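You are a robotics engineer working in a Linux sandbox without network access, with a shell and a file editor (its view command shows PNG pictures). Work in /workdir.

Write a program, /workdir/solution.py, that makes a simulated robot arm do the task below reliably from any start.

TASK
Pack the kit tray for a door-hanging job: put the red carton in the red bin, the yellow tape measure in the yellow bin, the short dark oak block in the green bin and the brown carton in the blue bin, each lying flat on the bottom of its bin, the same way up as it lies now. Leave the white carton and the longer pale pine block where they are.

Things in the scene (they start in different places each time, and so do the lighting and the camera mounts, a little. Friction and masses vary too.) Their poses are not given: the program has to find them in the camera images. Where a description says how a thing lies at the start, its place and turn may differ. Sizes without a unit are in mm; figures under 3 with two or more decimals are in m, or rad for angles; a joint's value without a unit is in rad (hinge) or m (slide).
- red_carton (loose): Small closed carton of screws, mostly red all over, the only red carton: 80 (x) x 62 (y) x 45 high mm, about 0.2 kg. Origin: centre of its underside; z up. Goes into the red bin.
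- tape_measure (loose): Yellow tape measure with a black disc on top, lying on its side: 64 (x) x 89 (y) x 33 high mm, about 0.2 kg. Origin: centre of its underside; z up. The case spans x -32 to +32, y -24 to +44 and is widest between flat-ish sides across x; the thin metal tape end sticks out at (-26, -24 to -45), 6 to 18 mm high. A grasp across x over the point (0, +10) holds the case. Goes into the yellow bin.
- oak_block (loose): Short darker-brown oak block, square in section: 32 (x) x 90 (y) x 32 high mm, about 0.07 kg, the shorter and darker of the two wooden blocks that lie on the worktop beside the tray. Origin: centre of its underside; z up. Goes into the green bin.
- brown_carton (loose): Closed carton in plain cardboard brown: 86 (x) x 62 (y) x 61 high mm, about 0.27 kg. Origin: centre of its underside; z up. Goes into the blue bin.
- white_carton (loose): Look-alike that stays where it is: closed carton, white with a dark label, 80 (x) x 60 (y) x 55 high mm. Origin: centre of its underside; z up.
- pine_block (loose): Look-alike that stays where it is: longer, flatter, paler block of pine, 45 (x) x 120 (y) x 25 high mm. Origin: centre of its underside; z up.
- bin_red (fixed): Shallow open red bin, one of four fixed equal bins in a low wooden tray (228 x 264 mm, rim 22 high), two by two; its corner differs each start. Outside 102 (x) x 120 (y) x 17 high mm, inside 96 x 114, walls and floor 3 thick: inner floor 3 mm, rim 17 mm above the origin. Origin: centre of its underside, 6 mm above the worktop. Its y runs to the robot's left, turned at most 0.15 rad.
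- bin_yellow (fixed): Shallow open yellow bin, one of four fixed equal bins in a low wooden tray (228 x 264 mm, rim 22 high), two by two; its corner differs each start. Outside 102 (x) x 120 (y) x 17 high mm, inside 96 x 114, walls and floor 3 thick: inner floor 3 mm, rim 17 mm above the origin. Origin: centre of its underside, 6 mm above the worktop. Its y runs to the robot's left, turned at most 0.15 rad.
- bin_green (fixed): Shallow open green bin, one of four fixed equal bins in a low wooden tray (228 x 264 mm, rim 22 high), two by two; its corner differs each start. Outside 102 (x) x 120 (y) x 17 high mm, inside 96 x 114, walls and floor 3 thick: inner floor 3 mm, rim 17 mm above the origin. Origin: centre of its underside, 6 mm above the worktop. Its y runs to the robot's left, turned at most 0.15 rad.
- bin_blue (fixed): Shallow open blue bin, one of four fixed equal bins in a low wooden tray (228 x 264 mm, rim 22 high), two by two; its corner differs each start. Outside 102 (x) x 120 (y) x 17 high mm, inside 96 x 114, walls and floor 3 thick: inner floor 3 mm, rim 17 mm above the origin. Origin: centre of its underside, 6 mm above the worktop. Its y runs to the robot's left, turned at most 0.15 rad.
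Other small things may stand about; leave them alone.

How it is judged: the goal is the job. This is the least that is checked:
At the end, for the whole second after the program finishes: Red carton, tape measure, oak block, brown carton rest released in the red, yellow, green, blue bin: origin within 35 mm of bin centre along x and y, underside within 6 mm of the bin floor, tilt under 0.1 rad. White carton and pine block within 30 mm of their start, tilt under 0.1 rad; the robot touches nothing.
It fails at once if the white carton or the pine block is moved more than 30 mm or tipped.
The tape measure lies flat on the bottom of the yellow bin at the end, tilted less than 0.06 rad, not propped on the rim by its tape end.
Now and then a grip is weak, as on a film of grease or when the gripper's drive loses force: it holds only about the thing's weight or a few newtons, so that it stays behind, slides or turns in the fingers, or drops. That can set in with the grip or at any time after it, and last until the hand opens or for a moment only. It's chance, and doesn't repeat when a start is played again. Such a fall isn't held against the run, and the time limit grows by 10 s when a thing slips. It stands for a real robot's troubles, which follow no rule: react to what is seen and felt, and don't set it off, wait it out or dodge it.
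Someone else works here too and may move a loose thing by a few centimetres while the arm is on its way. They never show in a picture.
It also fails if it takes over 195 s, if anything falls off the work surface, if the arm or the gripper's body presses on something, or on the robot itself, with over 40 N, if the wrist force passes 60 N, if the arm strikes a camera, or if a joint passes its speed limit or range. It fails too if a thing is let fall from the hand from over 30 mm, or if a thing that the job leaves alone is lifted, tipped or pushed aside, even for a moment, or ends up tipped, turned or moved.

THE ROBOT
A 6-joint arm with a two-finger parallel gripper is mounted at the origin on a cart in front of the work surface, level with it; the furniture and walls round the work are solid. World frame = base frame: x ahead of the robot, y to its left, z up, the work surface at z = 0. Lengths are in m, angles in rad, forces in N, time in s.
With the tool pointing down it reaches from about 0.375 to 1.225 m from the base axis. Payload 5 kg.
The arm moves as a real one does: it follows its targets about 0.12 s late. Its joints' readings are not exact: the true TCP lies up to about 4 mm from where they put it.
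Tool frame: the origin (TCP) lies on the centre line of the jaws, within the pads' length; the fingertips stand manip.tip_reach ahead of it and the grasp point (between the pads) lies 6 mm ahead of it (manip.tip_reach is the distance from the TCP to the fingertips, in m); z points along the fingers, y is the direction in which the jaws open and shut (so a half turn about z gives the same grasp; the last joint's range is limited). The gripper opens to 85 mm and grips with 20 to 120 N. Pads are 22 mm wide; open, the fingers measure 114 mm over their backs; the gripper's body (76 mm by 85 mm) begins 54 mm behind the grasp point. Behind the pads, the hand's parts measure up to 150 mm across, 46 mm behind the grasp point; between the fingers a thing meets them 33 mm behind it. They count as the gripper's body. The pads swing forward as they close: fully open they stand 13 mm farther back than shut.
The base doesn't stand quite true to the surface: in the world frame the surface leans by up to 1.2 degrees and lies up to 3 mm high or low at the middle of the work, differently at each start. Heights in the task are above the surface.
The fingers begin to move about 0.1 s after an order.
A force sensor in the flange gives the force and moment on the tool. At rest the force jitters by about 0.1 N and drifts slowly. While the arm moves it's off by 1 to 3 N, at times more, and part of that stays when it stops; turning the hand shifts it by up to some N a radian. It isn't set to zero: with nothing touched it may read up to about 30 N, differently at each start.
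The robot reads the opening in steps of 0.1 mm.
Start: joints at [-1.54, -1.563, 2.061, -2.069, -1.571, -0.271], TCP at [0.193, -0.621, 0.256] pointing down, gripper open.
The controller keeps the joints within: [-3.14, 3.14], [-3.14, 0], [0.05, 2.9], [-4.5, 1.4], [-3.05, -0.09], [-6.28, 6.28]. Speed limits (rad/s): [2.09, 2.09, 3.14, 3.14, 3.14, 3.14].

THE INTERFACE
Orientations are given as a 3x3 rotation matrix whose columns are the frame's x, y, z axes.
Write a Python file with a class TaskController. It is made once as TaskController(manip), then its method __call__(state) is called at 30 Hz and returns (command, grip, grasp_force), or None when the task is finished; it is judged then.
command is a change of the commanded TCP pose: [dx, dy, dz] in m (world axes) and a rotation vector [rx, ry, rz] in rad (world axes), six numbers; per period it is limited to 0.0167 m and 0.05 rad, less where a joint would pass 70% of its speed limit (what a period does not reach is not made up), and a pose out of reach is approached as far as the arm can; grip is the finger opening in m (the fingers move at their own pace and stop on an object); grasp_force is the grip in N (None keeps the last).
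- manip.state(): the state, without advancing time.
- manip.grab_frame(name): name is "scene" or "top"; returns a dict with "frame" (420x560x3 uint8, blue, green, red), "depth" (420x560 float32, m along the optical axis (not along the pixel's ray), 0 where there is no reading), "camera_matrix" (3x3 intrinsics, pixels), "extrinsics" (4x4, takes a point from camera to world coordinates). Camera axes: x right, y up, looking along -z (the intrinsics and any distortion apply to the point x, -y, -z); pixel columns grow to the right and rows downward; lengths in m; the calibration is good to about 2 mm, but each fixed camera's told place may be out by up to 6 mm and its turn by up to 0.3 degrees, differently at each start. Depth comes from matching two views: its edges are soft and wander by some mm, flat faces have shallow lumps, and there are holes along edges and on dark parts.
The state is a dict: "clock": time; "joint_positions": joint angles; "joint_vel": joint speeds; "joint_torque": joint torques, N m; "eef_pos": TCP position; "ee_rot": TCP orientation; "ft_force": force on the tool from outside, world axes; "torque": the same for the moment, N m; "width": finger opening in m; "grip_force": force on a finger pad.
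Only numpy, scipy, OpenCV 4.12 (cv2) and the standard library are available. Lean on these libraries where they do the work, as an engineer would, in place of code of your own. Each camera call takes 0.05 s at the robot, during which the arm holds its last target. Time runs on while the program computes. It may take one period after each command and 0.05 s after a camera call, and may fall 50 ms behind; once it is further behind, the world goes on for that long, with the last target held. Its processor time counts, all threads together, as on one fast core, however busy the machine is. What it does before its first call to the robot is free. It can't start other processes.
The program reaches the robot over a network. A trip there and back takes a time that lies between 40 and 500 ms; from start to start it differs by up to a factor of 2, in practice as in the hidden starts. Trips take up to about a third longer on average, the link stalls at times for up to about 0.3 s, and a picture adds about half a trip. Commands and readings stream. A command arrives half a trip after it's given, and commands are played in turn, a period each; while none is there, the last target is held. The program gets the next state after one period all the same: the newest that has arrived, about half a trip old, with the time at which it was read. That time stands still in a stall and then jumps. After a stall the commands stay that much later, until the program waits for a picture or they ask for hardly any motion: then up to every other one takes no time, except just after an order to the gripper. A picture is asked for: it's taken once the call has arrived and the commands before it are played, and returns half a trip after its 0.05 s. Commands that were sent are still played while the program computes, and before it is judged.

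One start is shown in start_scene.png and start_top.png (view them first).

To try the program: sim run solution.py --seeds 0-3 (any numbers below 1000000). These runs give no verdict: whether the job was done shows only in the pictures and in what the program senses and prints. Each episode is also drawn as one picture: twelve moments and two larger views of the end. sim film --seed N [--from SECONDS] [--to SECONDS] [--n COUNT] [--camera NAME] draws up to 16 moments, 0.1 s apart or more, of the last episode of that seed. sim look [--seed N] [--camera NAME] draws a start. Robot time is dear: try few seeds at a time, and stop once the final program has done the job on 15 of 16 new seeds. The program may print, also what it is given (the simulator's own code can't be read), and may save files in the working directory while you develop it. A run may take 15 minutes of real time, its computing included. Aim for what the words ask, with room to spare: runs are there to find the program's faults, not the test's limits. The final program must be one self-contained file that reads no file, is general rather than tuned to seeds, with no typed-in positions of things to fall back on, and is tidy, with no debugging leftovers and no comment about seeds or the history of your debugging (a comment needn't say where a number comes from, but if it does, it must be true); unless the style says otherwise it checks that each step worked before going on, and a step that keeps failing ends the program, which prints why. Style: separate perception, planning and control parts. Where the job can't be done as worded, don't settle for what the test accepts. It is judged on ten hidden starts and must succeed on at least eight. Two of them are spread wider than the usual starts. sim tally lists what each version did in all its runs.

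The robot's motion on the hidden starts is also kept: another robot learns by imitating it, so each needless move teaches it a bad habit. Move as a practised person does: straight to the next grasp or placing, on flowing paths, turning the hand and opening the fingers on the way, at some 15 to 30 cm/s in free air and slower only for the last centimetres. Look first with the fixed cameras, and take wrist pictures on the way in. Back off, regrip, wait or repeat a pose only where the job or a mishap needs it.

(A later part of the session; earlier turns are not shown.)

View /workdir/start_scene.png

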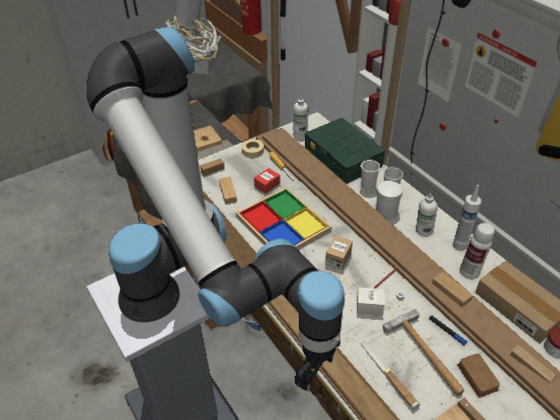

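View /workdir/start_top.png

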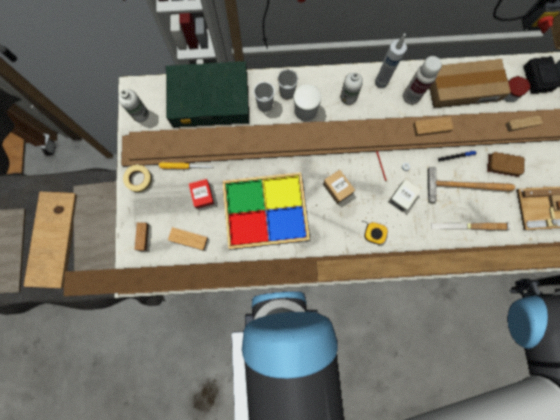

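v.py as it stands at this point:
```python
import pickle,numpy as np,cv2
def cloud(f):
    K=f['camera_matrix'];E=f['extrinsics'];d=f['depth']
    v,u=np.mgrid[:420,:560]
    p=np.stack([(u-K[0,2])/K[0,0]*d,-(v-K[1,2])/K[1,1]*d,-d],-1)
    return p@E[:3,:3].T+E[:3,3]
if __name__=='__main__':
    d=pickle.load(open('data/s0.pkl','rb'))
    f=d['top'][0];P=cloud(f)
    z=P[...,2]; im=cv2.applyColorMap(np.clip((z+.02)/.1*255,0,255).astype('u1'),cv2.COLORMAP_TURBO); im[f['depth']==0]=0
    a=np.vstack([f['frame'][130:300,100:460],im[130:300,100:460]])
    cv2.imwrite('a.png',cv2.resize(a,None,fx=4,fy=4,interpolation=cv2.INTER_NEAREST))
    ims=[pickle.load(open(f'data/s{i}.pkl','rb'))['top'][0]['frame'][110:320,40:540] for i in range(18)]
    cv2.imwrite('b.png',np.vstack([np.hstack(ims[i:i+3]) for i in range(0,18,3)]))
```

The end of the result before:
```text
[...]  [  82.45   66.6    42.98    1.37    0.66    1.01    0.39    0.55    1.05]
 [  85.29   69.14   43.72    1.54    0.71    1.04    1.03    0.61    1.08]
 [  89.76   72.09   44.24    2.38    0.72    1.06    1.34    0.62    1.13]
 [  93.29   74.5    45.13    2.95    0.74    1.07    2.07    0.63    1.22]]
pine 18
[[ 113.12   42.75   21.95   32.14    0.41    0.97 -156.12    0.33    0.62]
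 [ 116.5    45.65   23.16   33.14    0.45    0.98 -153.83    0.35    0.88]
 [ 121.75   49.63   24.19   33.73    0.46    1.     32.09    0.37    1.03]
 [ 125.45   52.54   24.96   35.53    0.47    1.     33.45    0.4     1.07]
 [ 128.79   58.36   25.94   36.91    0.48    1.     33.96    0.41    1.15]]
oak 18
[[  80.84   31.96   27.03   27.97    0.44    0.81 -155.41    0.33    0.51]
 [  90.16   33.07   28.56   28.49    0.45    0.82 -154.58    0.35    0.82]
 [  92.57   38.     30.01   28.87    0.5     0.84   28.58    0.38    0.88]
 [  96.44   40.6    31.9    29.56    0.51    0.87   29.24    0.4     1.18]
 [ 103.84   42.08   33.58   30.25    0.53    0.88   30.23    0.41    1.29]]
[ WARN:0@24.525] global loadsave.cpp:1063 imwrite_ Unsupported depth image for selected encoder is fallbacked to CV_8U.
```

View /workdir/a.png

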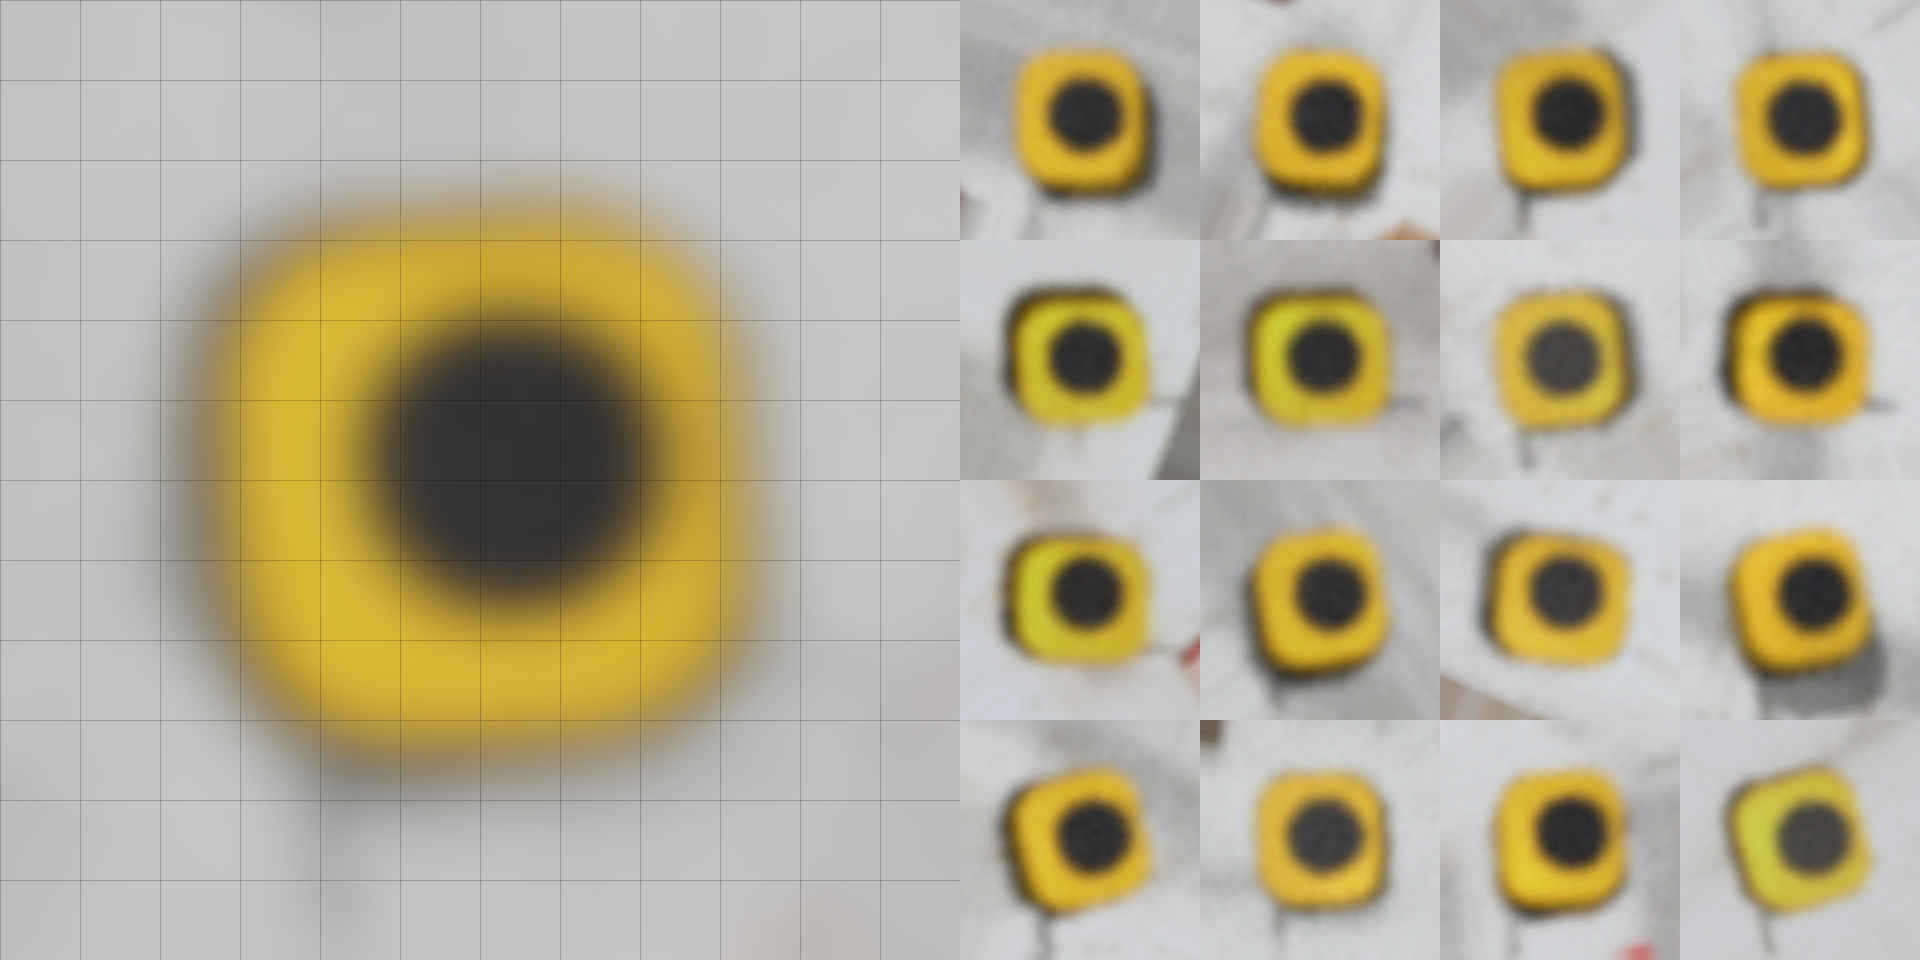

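```bash
cd /workdir; cat > p1.py <<'E'
"""Packs the kit tray: four loose things go into the bins of their colours.

Perception fits models of the things to the camera pictures, planning chooses
grasps, placings and paths, and control runs them and checks each step.

All three work in the bench frame: the top camera's idea of the world, levelled
so that the worktop is z = 0. A pose is (x, y, z, yaw). A thing's pose is that
of the centre of its body's underside, with x along its length.
"""
import itertools
from dataclasses import dataclass, field

import cv2
import numpy as np
from scipy.spatial import cKDTree
from scipy.spatial.transform import Rotation


# ---------------------------------------------------------------- the job

@dataclass(frozen=True)
class Kind:
    name: str
    length: float
    width: float
    height: float
    hue: tuple                 # degrees, with the worktop taken as white
    saturation: tuple
    bin: str = ""              # empty for a thing that stays where it is
    tip_heights: tuple = ()    # fingertips above its underside, best first


RED = Kind("red carton", 0.080, 0.062, 0.045, (-18, 14), (0.3, 1), "red", (0.019, 0.028))
TAPE = Kind("tape measure", 0.068, 0.064, 0.033, (39, 64), (0.35, 1), "yellow", (0.013,))
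OAK = Kind("oak block", 0.090, 0.032, 0.032, (15, 36), (0.22, 0.8), "green", (0.011, 0.018))
BROWN = Kind("brown carton", 0.086, 0.062, 0.061, (24, 50), (0.16, 0.6), "blue", (0.030, 0.041))
WHITE = Kind("white carton", 0.080, 0.060, 0.055, (-180, 180), (0, 0.16))
PINE = Kind("pine block", 0.120, 0.045, 0.025, (29, 44), (0.25, 0.7))
KIT = (RED, TAPE, OAK, BROWN)

# The tape measure's details, from the centre of its case.
TAPE_CORNER_RADII = (0.021, 0.010, 0.019, 0.022)
TAPE_DISC_CENTRE = np.array([0.003, -0.0025])
TAPE_DISC_RADIUS = 0.0185
TAPE_SHOULDER = 0.028
TAPE_END = np.array([-0.055, 0.026, 0.012])

BIN_HUES = {"red": (-18, 14), "yellow": (46, 72), "green": (105, 165), "blue": (-160, -120)}
BIN_INSIDE = np.array([0.096, 0.114])
BIN_PITCH = np.array([0.106, 0.124])
BIN_FLOOR = 0.009
TRAY_SIZE = np.array([0.228, 0.264])
TRAY_RIM = 0.023


class JobError(Exception):
    """The job cannot go on."""


# ---------------------------------------------------------------- geometry

CORNERS = np.array([(1, 1), (-1, 1), (-1, -1), (1, -1)])


def wrap(angle, period=2 * np.pi):
    return (angle + period / 2) % period - period / 2


def turn(yaw):
    c, s = np.cos(yaw), np.sin(yaw)
    return np.array([[c, -s, 0], [s, c, 0], [0, 0, 1]])


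def from_local(pose, points):
    return points @ turn(pose[3]).T + pose[:3]


def to_local(pose, points):
    return (points - pose[:3]) @ turn(pose[3])


def at_height(xy, z):
    return np.column_stack([xy, np.broadcast_to(z, len(xy))])


def box_distance(xy, half):
    """Signed distance of points from a rectangle centred on the origin."""
    d = np.abs(xy) - half
    return np.linalg.norm(np.maximum(d, 0), axis=-1) + np.minimum(d.max(axis=-1), 0)


def arc(centre, radius, angles):
    return centre + radius * np.column_stack([np.cos(angles), np.sin(angles)])


def outline(kind):
    """The body's footprint, anticlockwise."""
    half = np.array([kind.length, kind.width]) / 2
    if kind is not TAPE:
        return CORNERS * half
    return np.vstack([arc(corner * (half - r), r, (i + np.linspace(0, 1, 5)) * np.pi / 2)
                      for i, (corner, r) in enumerate(zip(CORNERS, TAPE_CORNER_RADII))])


def wall_height(kind):
    return TAPE_SHOULDER if kind is TAPE else kind.height


def prism(ring, height):
    return np.vstack([at_height(ring, 0), at_height(ring, height)])


def tape_disc():
    angles = np.arange(24) * np.pi / 12
    return at_height(arc(TAPE_DISC_CENTRE, TAPE_DISC_RADIUS, angles), TAPE.height)


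# ---------------------------------------------------------------- perception

def point_cloud(shot, camera):
    """A point for every pixel; NaN where the depth has a hole."""
    k, depth = shot["camera_matrix"], np.where(shot["depth"] > 0, shot["depth"], np.nan)
    v, u = np.ogrid[:depth.shape[0], :depth.shape[1]]
    rays = np.dstack([(u - k[0, 2]) / k[0, 0] * depth, (k[1, 2] - v) / k[1, 1] * depth, -depth])
    return cv2.transform(rays.astype(np.float32), camera[:3])


def in_workspace(points):
    return (points[..., 0] > 0.3) & (points[..., 0] < 0.82) & (np.abs(points[..., 1]) < 0.66)


def find_bench(shot):
    """The transform from the top camera's world into the bench frame."""
    points = point_cloud(shot, shot["extrinsics"])[::2, ::2]
    points = points[in_workspace(points) & (np.abs(points[..., 2]) < 0.05)]
    design = at_height(points[:, :2], 1.0)
    level = points[:, 2] < np.median(points[:, 2])
    for tolerance in (0.008, 0.006, 0.005, 0.004, 0.004, 0.004):
        plane = np.linalg.lstsq(design[level], points[level, 2], rcond=None)[0]
        level = np.abs(points[:, 2] - design @ plane) < tolerance
    bench = np.eye(4)
    bench[:3, :3] = Rotation.from_rotvec([plane[1], -plane[0], 0]).as_matrix()
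    bench[2, 3] = plane[2]
    return np.linalg.inv(bench)


def climb(score, start, steps, halvings=3):
    """Pattern search for a maximum; `score` rates a batch of parameter rows."""
    moves = np.array(list(itertools.product(*[(0, -s, s) if s else (0,) for s in steps])))
    best = np.array(start, float)
    for _ in range(halvings + 1):
        for _ in range(4):
            scores = score(best + moves)
            best = best + moves[scores.argmax()]
            if scores.argmax() == 0:
                break
        moves = moves / 2
    return best, scores.max()


class View:
    """One picture, placed in the bench frame."""

    def __init__(self, shot, camera):
        self.k, self.camera, self.depth = shot["camera_matrix"], camera, shot["depth"]
        self.points = point_cloud(shot, camera)
        self.height = self.points[..., 2]
        self.workspace = in_workspace(self.points)
        worktop = shot["frame"][self.workspace & (np.abs(self.height) < 0.006)]
        image = shot["frame"] / np.median(worktop, axis=0).astype(np.float32)
        hue, self.saturation, self.value = cv2.split(cv2.cvtColor(image, cv2.COLOR_BGR2HSV))
        self.hue = np.where(hue > 180, hue - 360, hue)
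        # Colour weighs more than brightness, so that shadows make weak edges.
        opponent = cv2.transform(image, np.array([[0.2, 0.2, 0.2], [-1, 0, 1], [-0.5, 1, -0.5]]))
        gx = cv2.Scharr(opponent, cv2.CV_32F, 1, 0, scale=1 / 32)
        gy = cv2.Scharr(opponent, cv2.CV_32F, 0, 1, scale=1 / 32)
        self.tensor = cv2.merge([cv2.transform(p, np.ones((1, 3))) for p in (gx * gx, 2 * gx * gy, gy * gy)])
        self.arm = cv2.dilate((self.height > 0.11).astype(np.uint8), np.ones((7, 7), np.uint8))

    def project(self, points):
        c = (points - self.camera[:3, 3]) @ self.camera[:3, :3]
        return self.k[:2, 2] + c[..., :2] / c[..., 2:] * [-self.k[0, 0], self.k[1, 1]]

    @staticmethod
    def read(image, pixels, method=cv2.INTER_NEAREST):
        grid = pixels.reshape(-1, pixels.shape[-2], 2).astype(np.float32)
        return cv2.remap(image, grid, None, method).reshape(pixels.shape[:-1] + image.shape[2:])

    def sees(self, points):
        return self.read(self.arm, self.project(points)) == 0

    def coloured(self, hue, saturation):
        return ((self.hue >= hue[0]) & (self.hue <= hue[1]) & (self.value > 0.12)
                & (self.saturation >= saturation[0]) & (self.saturation <= saturation[1]))

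    def paint(self, image, points, value, origin=(0, 0)):
        """Fills the silhouette of the points' hull in an image that starts at `origin`."""
        hull = cv2.convexHull(np.round((self.project(points) - origin) * 16).astype(np.int32))
        return cv2.fillConvexPoly(image, hull, value, shift=4)

    def prism_edges(self, ring, height, pose, uprights=True):
        """The edges of a prism that face the camera, as pairs of local points."""
        low, high = at_height(ring, 0), at_height(ring, height)
        side = np.roll(ring, -1, axis=0) - ring
        sight = to_local(pose, self.camera[:3, 3])[:2] - ring
        facing = side[:, 1] * sight[:, 0] > side[:, 0] * sight[:, 1]
        edges = []
        for i in range(len(ring)):
            edges.append((high[i - 1], high[i]))
            if facing[i - 1]:
                edges.append((low[i - 1], low[i]))
            if uprights and facing[i - 1] != facing[i]:
                edges.append((low[i], high[i]))
        return edges

    def thing_edges(self, kind, pose):
        edges = self.prism_edges(outline(kind), wall_height(kind), pose)
        if kind is TAPE:
            edges += zip(tape_disc(), np.roll(tape_disc(), 1, axis=0))
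        return edges

    def edge_samples(self, edges, pose):
        """Local points along edges, the products of their image normals, and their weights."""
        ends = np.array(edges)
        pixels = self.project(from_local(pose, ends))
        span = pixels[:, 1] - pixels[:, 0]
        length = np.linalg.norm(span, axis=1) + 1e-9
        counts = np.ceil(length / 1.5).astype(int)
        edge = np.repeat(np.arange(len(ends)), counts)
        share = np.concatenate([(np.arange(n) + 0.5) / n for n in counts])[:, None]
        points = ends[edge, 0] * (1 - share) + ends[edge, 1] * share
        nx, ny = (span[:, 1] / length)[edge], (-span[:, 0] / length)[edge]
        weights = (length / counts)[edge] * self.sees(from_local(pose, points))
        return points, np.column_stack([nx * nx, nx * ny, ny * ny]), weights / max(weights.sum(), 1)

    def edge_score(self, pixels, normals, weights):
        slope = (self.read(self.tensor, pixels, cv2.INTER_CUBIC) * normals).sum(axis=-1)
        slope = np.sqrt(np.maximum(slope, 0))
        return slope / (slope + 0.12) @ weights

    def fit_edges(self, edges, pose, steps=(0.002, 0.002, 0, 0.05)):
        """Moves a pose until the model's edges lie on the picture's."""
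        points, normals, weights = self.edge_samples(edges, pose)

        def score(poses):
            turns = Rotation.from_rotvec(np.outer(-poses[:, 3], [0, 0, 1])).as_matrix()
            return self.edge_score(self.project(points @ turns + poses[:, None, :3]), normals, weights)

        return climb(score, pose, steps)


@dataclass
class Sighting:
    pose: np.ndarray
    match: float                                   # share of the silhouette that fits
    rivals: list = field(default_factory=list)     # the other quarter turns, likeliest first


def match_silhouette(view, kind, evidence, centre, radius, yaws):
    """Slides the silhouette, at each yaw, over an image of evidence for (+1) or against (-1) it.

    Returns the best place for each yaw as (match, pose), best first.
    """
    body, middle = prism(outline(kind), wall_height(kind)), centre + [0, 0, kind.height / 2]
    pixel = view.project(middle)
    pixels_per_m = (view.project(middle + 0.01 * np.eye(3)[:2]) - pixel) / 0.01
    half, reach = 26, int(radius * np.linalg.norm(pixels_per_m, 2)) + 1
    anchor = np.round(pixel)
    patch = cv2.getRectSubPix(evidence, (2 * (half + reach) + 1,) * 2, tuple(anchor))
    shifts = np.dstack(np.meshgrid(*[np.arange(-reach, reach + 1)] * 2)) @ np.linalg.inv(pixels_per_m)
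    too_far = np.linalg.norm(shifts, axis=-1) > radius
    found = []
    for yaw in yaws:
        pose = np.append(centre, yaw)
        shape = view.paint(np.zeros((2 * half + 1,) * 2, np.float32), from_local(pose, body), 1, anchor - half)
        rim = cv2.dilate(shape, np.ones((7, 7), np.uint8)) - shape
        match = (cv2.matchTemplate(patch, shape, cv2.TM_CCORR)
                 - cv2.matchTemplate(np.maximum(patch, 0), rim, cv2.TM_CCORR)) / shape.sum()
        match[too_far] = -9
        best = np.unravel_index(match.argmax(), match.shape)
        found.append((float(match[best]), pose + [*shifts[best], 0, 0]))
    return sorted(found, key=lambda entry: -entry[0])


def tape_end_contrast(view, pose):
    """How much darker than both its sides the line of the tape end is."""
    line = TAPE_END + np.outer(np.linspace(0.001, 0.013, 6), [1, 0, 0])
    lines = line + np.outer(np.arange(-5, 6) * 0.002, [0, 1, 0])[:, None]
    across = view.read(view.value, view.project(from_local(pose, lines)), cv2.INTER_CUBIC)
    dip = np.minimum(across[:-6], across[6:]) - across[3:-3]
    return np.clip(dip.mean(axis=1).max(), 0, 0.1)


def fit_tape(view, pose):
    """The case is nearly square: ranks its four quarter turns by the disc and the tape end."""
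    def fit(start, by):
        start = start + [0, 0, 0, by]
        return view.fit_edges(view.thing_edges(TAPE, start), start)

    squared = max((fit(pose, by) for by in (-0.52, 0, 0.52)), key=lambda f: f[1])[0]
    fits = [fit(squared, quarter * np.pi / 2) for quarter in range(4)]
    fits.sort(key=lambda f: -f[1] - 0.3 * tape_end_contrast(view, f[0]))
    return [f[0] for f in fits]


def top_face(view, kind, pose):
    """Height of the thing's top face and its slope along and across the thing."""
    face = from_local(pose, at_height(outline(kind) * [0.75, 0.6], kind.height))
    inside = view.paint(np.zeros(view.height.shape, np.uint8), face, 1) > 0
    points = view.points[inside & np.isfinite(view.height)]
    plane = np.linalg.lstsq(at_height(to_local(pose, points)[:, :2], 1.0), points[:, 2], rcond=None)[0]
    return plane[2], plane[:2]


def filled(mask):
    """The mask with its holes (labels, the tape measure's disc) filled in."""
    mask = mask.astype(np.uint8)
    contours, tree = cv2.findContours(mask, cv2.RETR_CCOMP, cv2.CHAIN_APPROX_SIMPLE)
    holes = [c for i, c in enumerate(contours) if tree[0, i, 3] >= 0 and cv2.contourArea(c) < 300]
    return cv2.drawContours(mask, holes, -1, 1, cv2.FILLED)


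def find_thing(view, kind, claimed):
    """Searches the whole top picture for an upright thing, leaving out the claimed pixels."""
    height = cv2.medianBlur(np.nan_to_num(view.height), 3)
    raised = (height > 0.55 * kind.height) & (height < kind.height + 0.04)
    mask = filled(view.coloured(kind.hue, kind.saturation) & raised & (claimed == 0))
    solid = cv2.blur(mask.astype(np.float32), (9, 9)) * (cv2.blur(mask.astype(np.float32), (45, 45)) < 0.45)
    count, _, _, centres = cv2.connectedComponentsWithStats(((solid > 0.75) & view.workspace).astype(np.uint8))
    evidence, best = mask.astype(np.float32) * 2 - 1, None
    for u, v in np.round(centres[1:count]).astype(int):
        near = view.points[v - 3:v + 4, u - 3:u + 4].reshape(-1, 3)
        centre = np.nanmedian(near, axis=0) - [0, 0, kind.height]
        if not -0.01 < centre[2] < 0.04:
            continue
        centre[2] = max(centre[2], 0)
        match, pose = match_silhouette(view, kind, evidence, centre, 0.03, np.arange(18) * np.pi / 18)[0]
        if best is None or match > best.match:
            best = Sighting(pose, match)
    if best is None or best.match < 0.45:
        return None
    if best.pose[2] < 0.005:
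        best.pose[2] = 0
    if kind is TAPE:
        best.pose, *best.rivals = fit_tape(view, best.pose)
    else:
        best.pose, _ = view.fit_edges(view.thing_edges(kind, best.pose), best.pose)
    return best


def tray_edges():
    rings = [at_height(CORNERS * half, TRAY_RIM) for half in (TRAY_SIZE / 2, BIN_PITCH)]
    return [(ring[i - 1], ring[i]) for ring in rings for i in range(4)]


def find_tray(view):
    """The tray's pose, and the pose of each bin's floor by colour."""
    centres = []
    for colour, hue in BIN_HUES.items():
        mask = view.coloured(hue, (0.35, 1)) & view.workspace & (np.abs(view.height - BIN_FLOOR) < 0.016)
        count, labels, stats, _ = cv2.connectedComponentsWithStats(mask.astype(np.uint8))
        if count < 2 or stats[1:, cv2.CC_STAT_AREA].max() < 400:
            raise JobError(f"the {colour} bin is not in sight")
        centres.append(view.points[labels == 1 + stats[1:, cv2.CC_STAT_AREA].argmax()].mean(axis=0)[:2])
    middle = np.mean(centres, axis=0)
    layout = np.sign(centres - middle) * BIN_PITCH / 2
    yaw = np.angle(np.vdot(layout @ [1, 1j], (centres - middle) @ [1, 1j]))
    tray, _ = view.fit_edges(tray_edges(), np.array([*middle, 0, yaw]), (0.001, 0.001, 0, 0.01))
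    floors = from_local(tray, at_height(layout, BIN_FLOOR))
    return tray, {colour: np.append(floor, tray[3]) for colour, floor in zip(BIN_HUES, floors)}


def align_camera(view, tray, poses):
    """Turns a second camera until it sees the tray and the things where the top camera does."""
    models = [(tray_edges(), tray)] + [(view.thing_edges(kind, pose), pose) for kind, pose in poses.items()]
    samples = [(view.edge_samples(edges, pose), pose) for edges, pose in models]
    points = np.vstack([from_local(pose, s[0]) for s, pose in samples])
    normals = np.vstack([s[1] for s, _ in samples])
    weights = view.sees(points).astype(float)
    eye = view.camera[:3, 3]
    sight = (tray[:3] - eye) / np.linalg.norm(tray[:3] - eye)
    axes = np.vstack([view.camera[:3, :2].T, sight])

    def score(angles):
        turns = Rotation.from_rotvec(angles @ axes).as_matrix()
        return view.edge_score(view.project((points - eye) @ turns + eye), normals, weights)

    grid = at_height(np.array(list(itertools.product(np.linspace(-0.014, 0.014, 15), repeat=2))), 0)
    angles, _ = climb(score, grid[score(grid).argmax()], (0.001, 0.001, 0.003), halvings=2)
    camera = view.camera.copy()
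    camera[:3, :3] = Rotation.from_rotvec(angles @ axes).as_matrix() @ camera[:3, :3]
    return camera


def track_thing(view, kind, pose, others, radius=0.08):
    """Finds a thing again near `pose` in the scene picture; `others` are the hulls of its neighbours."""
    mask = filled(view.coloured(kind.hue, kind.saturation))
    evidence = mask.astype(np.float32) * 2 - 1
    explained = np.zeros_like(mask)
    for hull in others:
        view.paint(explained, hull, 1)
    evidence[(explained > 0) | (mask == 0) & ((view.arm > 0) | (view.value < 0.3))] = 0
    spread = 0.6 if kind is TAPE else 1.4
    yaws = pose[3] + np.arange(-spread, spread + 0.1, 0.2)
    fits = []
    for match, start in match_silhouette(view, kind, evidence, pose[:3], radius, yaws)[:4]:
        fitted, score = view.fit_edges(view.thing_edges(kind, start), start)
        fits.append((score, Sighting(fitted, match)))
    return max(fits, key=lambda f: f[0])[1]
E
cat > t1.py <<'E'
from p1 import *
import pickle,time
np.set_printoptions(precision=1,suppress=True,linewidth=170)
cv2.setNumThreads(1)
ims=[];tp=[]
def draw(view,poses,tray,sc=3):
    im=cv2.resize(view.shot['frame'],None,fx=sc,fy=sc,interpolation=cv2.INTER_CUBIC)
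    for e,p in [(view.thing_edges(k,p)+([(TAPE_END,TAPE_END+[.002,0,0])] if k is TAPE else []),p) for k,p in poses.items()]+[(tray_edges(),tray)]:
        for a,b in ((view.project(from_local(p,np.array(e)))+.5)*sc-.5).round().astype(int): cv2.line(im,tuple(a),tuple(b),(255,0,255),1)
    return im
if __name__=='__main__':
  for i in range(18):
    d=pickle.load(open(f'data/s{i}.pkl','rb'));f=d['top'][0];t=time.process_time()
    B=find_bench(f);v=View(f,B@f['extrinsics']);v.shot=f;tray,bins=find_tray(v);cl=np.zeros((420,560),'u1');P={};o=''
    for k in(RED,TAPE,BROWN,WHITE,PINE,OAK):
        s=find_thing(v,k,cl)
        if s: P[k]=s.pose;v.paint(cl,from_local(s.pose,prism(outline(k),k.height)),1);o+=' %s %.2f'%(k.name[:3],s.match)
        else:o+=' NO '+k.name
        if k is TAPE: o+=str([(round(v.fit_edges(v.thing_edges(k,p),p)[1]*1e3),round(tape_end_contrast(v,p)*300)) for p in[s.pose]+s.rivals])
    t1=time.process_time();g=d['scene'][0];w=View(g,B@g['extrinsics']);w.shot=g;w.camera=align_camera(w,tray,P);t2=time.process_time()
    print(i,o,'%.2f %.2f'%(t1-t,t2-t1));o='     '
    for k in KIT:
        if w.sees(from_local(P[k],prism(outline(k),k.height))).mean()>.8:
            oth=[from_local(p,prism(outline(q),q.height)) for q,p in P.items() if q is not k]+[from_local(tray,prism(CORNERS*TRAY_SIZE/2,TRAY_RIM))]
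            s=track_thing(w,k,P[k]+[.02,-.03,0,.25],oth);e=s.pose-P[k];o+=' %s %.2f %s'%(k.name[:3],s.match,np.r_[e[:2]*1e3,np.degrees(e[3])])
    print(o)
    c=(v.project(P[TAPE][:3]+[0,0,.02])+.5)*6;tp.append(cv2.getRectSubPix(draw(v,P,tray,6),(260,260),tuple(c)))
    if i in(4,11,16): ims.append(np.hstack([draw(v,P,tray)[400:900,200:1300],draw(w,P,tray)[380:880,500:1200]]))
  cv2.imwrite('a.png',np.vstack(ims));cv2.imwrite('b.png',np.vstack([np.hstack(tp[i:i+6]) for i in(0,6,12)]))
E
python3 t1.py
```

View /workdir/a.png

View /workdir/b.png

```text
0  red 0.59 tap 0.45[(647, 22), (650, 2), (624, 0), (612, 1)] bro 0.56 whi 0.45 pin 0.60 oak 0.54 0.36 0.05
      red 0.69 [-1.1  2.8  1.1] tap 0.55 [1.1 3.2 5.4] oak 0.26 [-25.   21.7  81.6]
Traceback (most recent call last):
  File "/workdir/t1.py", line 19, in <module>
    if k is TAPE: o+=str([(round(v.fit_edges(v.thing_edges(k,p),p)[1]*1e3),round(tape_end_contrast(v,p)*300)) for p in[s.pose]+s.rivals])
                                                                                                                       ^^^^^^
AttributeError: 'NoneType' object has no attribute 'pose'
```

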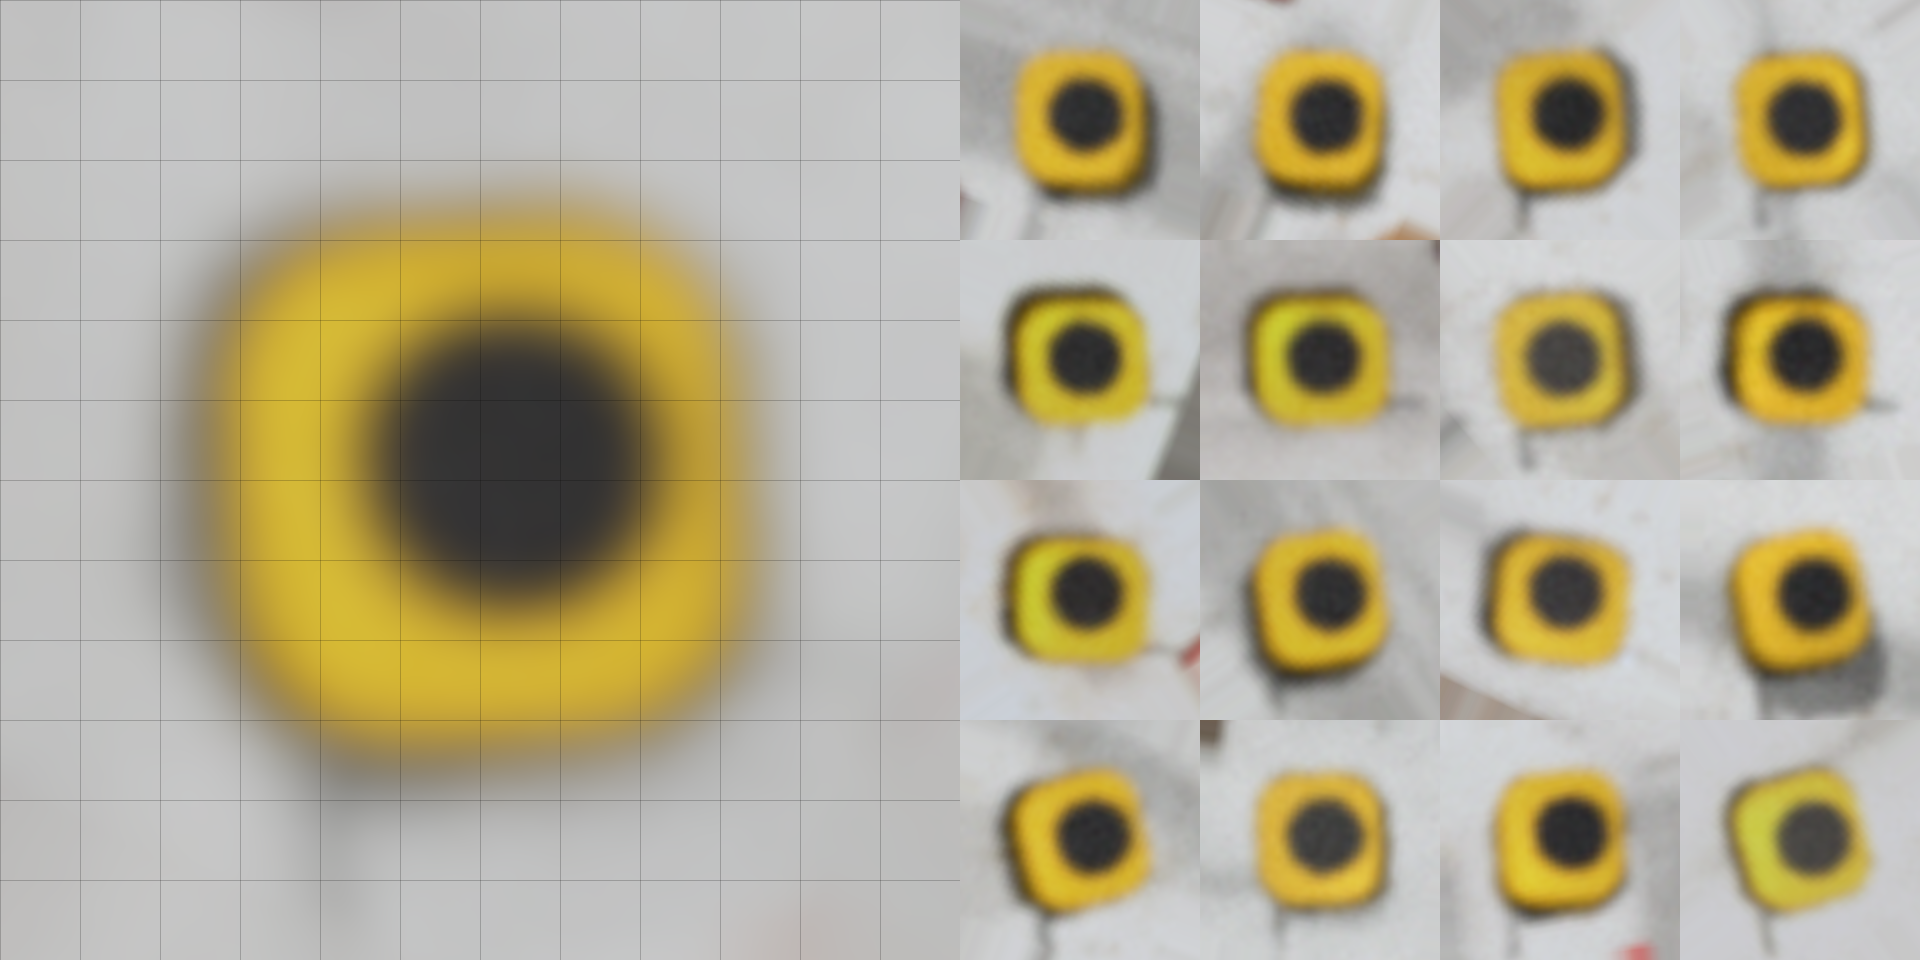

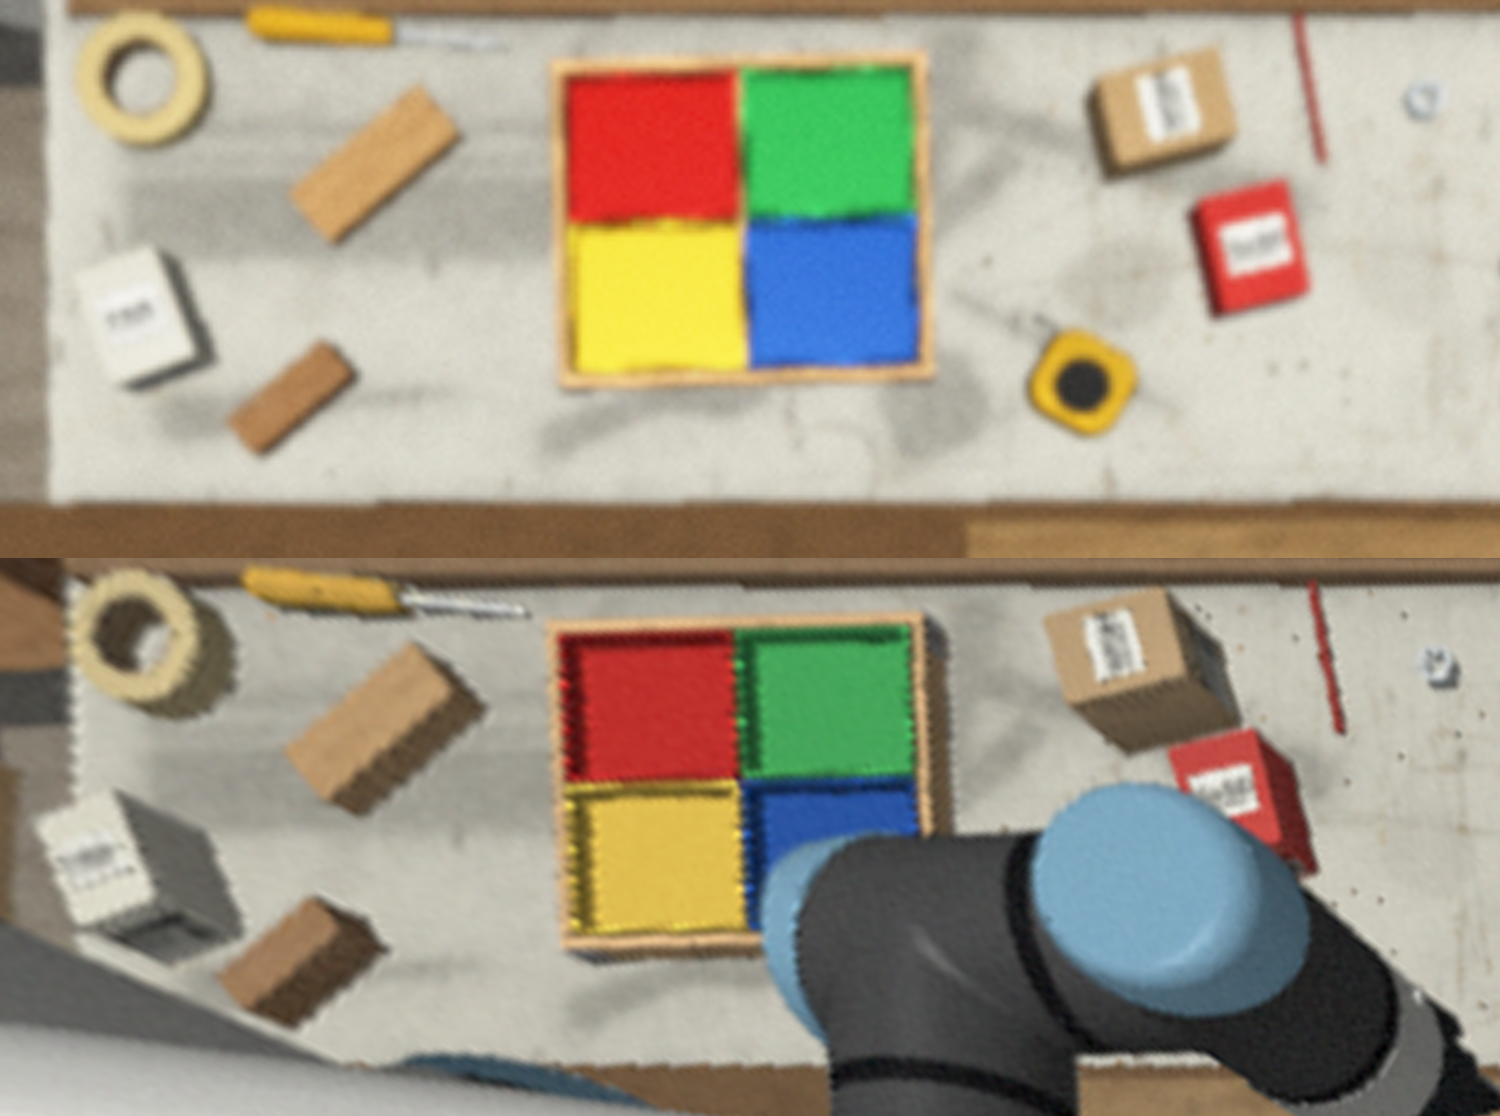

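```bash
cd /workdir; python3 - <<'E'
s=open('p1.py').read()
s=s.replace('''    def paint(self, image, points, value, origin=(0, 0)):
        """Fills the silhouette of the points' hull in an image that starts at `origin`."""
        hull = cv2.convexHull(np.round((self.project(points) - origin) * 16).astype(np.int32))
        return cv2.fillConvexPoly(image, hull, value, shift=4)
''','''    def paint(self, image, points, origin=(0, 0), zoom=1):
        """Sets the silhouette of the points' hull to 1 in an image that starts at pixel `origin`."""
        pixels = (self.project(points) - origin + 0.5) * zoom - 0.5
        return cv2.fillConvexPoly(image, cv2.convexHull(np.round(pixels * 16).astype(np.int32)), 1, shift=4)
''')
s=s.replace('''        shape = view.paint(np.zeros((2 * half + 1,) * 2, np.float32), from_local(pose, body), 1, anchor - half)
''','''        shape = view.paint(np.zeros((8 * half + 4,) * 2, np.float32), from_local(pose, body), anchor - half, 4)
        shape = cv2.resize(shape, None, fx=0.25, fy=0.25, interpolation=cv2.INTER_AREA)
''')
s=s.replace("face, 1)","face)").replace("hull, 1)\n    evi","hull)\n    evi")
s=s.replace("def match_silhouette(view, kind,","def match_silhouette(view, body,").replace("body, middle = prism(outline(kind), wall_height(kind)), centre + [0, 0, kind.height / 2]","middle = centre + body.mean(axis=0)")
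s=s.replace("match_silhouette(view, kind, evidence, centre","match_silhouette(view, upper_half, evidence, centre").replace("    evidence, best = mask","    upper_half = prism(outline(kind), wall_height(kind) / 2) + [0, 0, kind.height / 2]\n    evidence, best = mask")
s=s.replace("match_silhouette(view, kind, evidence, pose","match_silhouette(view, body, evidence, pose").replace("    fits = []\n","    body, fits = prism(outline(kind), wall_height(kind)), []\n")
open('p1.py','w').write(s)
E
sed -i 's/k.height)),1)/k.height)))/' t1.py; python3 t1.py
```

View /workdir/a.png

View /workdir/b.png

```text
0  red 0.77 tap 0.61[(647, 21), (651, 1), (624, 0), (612, 1)] bro 0.79 whi 0.73 pin 0.77 oak 0.48 0.36 0.04
      red 0.81 [-0.8  2.8  1.4] tap 0.63 [1.  3.5 2.1]
1  red 0.74 tap 0.58[(649, 10), (649, 0), (628, 0), (604, 0)] bro 0.69 whi 0.79 pin 0.69 oak 0.51 0.35 0.05
      red 0.79 [1.4 3.7 1.8] tap 0.73 [ 1.9 -0.1 -8.6] oak 0.21 [17.  11.3 -6.1] bro 0.60 [-1.   2.5  1.4]
2  red 0.83 tap 0.68[(653, 30), (659, 0), (642, 0), (613, 0)] bro 0.58 whi 0.83 pin 0.55 oak 0.74 0.58 0.05
      red 0.81 [ 1.6 -0.1  0.7] oak 0.67 [ 21.   19.9 -10. ] bro 0.63 [-21.  -35.   89.5]
3  red 0.75 tap 0.62[(674, 24), (667, 0), (629, 0), (607, 0)] bro 0.82 whi 0.82 pin 0.58 oak 0.64 0.42 0.05
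      oak 0.60 [ 0.3 -0.6 -1.1] bro 0.53 [ 8.8 16.9 92. ]
4  red 0.76 tap 0.58[(639, 4), (635, 0), (610, 0), (582, 1)] bro 0.69 whi 0.66 pin 0.62 oak 0.68 0.35 0.05
      red 0.78 [ 0.7 -1.4 -0. ] tap 0.64 [ 0.3  5.9 -4.7] oak 0.63 [-0.6  3.7 -0.4]
5  red 0.78 tap 0.66[(648, 21), (635, 2), (609, 1), (591, 0)] bro 0.75 whi 0.60 pin 0.70 oak 0.61 0.54 0.05
      red 0.78 [-0.1  0.6 -0.7] tap 0.64 [-0.2  0.3  0. ] oak 0.66 [ 0.3 -0.1 -1.1] bro 0.79 [1.2 1.9 0.4]
6  red 0.71 tap 0.47[(632, 30), (632, 4), (601, 1), (588, 0)] bro 0.60 whi 0.72 pin 0.75 oak 0.50 0.37 0.04
      red 0.65 [-0.6 -0.2 -0. ] bro 0.73 [ 0.9  0.7 -0. ]
7  red 0.76 tap 0.57[(664, 30), (638, 0), (629, 2), (608, 0)] bro 0.79 whi 0.75 pin 0.64 oak 0.49 0.31 0.05
      red 0.45 [1.7 2.5 0. ] oak 0.23 [ 32.3 -10.3  -2.1]
8  red 0.74 tap 0.55[(651, 22), (626, 0), (608, 1), (588, 1)] bro 0.79 whi 0.72 pin 0.63 oak 0.54 0.45 0.05
      tap 0.52 [0.6 1.9 0. ] oak 0.64 [ 0.4 -0.3  0.7] bro 0.75 [-0.5  0.4  0.7]
9  red 0.73 tap 0.68[(657, 17), (654, 0), (640, 5), (603, 0)] bro 0.78 whi 0.63 pin 0.66 oak 0.58 0.34 0.04
      red 0.83 [-1.2  2.1  1.4] tap 0.74 [ 0.5  3.4 -2.1]
10  NO red carton tap 0.67[(664, 7), (648, 0), (626, 0), (621, 2)] bro 0.73 whi 0.83 pin 0.71 oak 0.74 0.48 0.05
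Traceback (most recent call last):
  File "/workdir/t1.py", line 23, in <module>
    if w.sees(from_local(P[k],prism(outline(k),k.height))).mean()>.8:
                         ~^^^
KeyError: Kind(name='red carton', length=0.08, width=0.062, height=0.045, hue=(-18, 14), saturation=(0.3, 1), bin='red', tip_heights=(0.019, 0.028))
```

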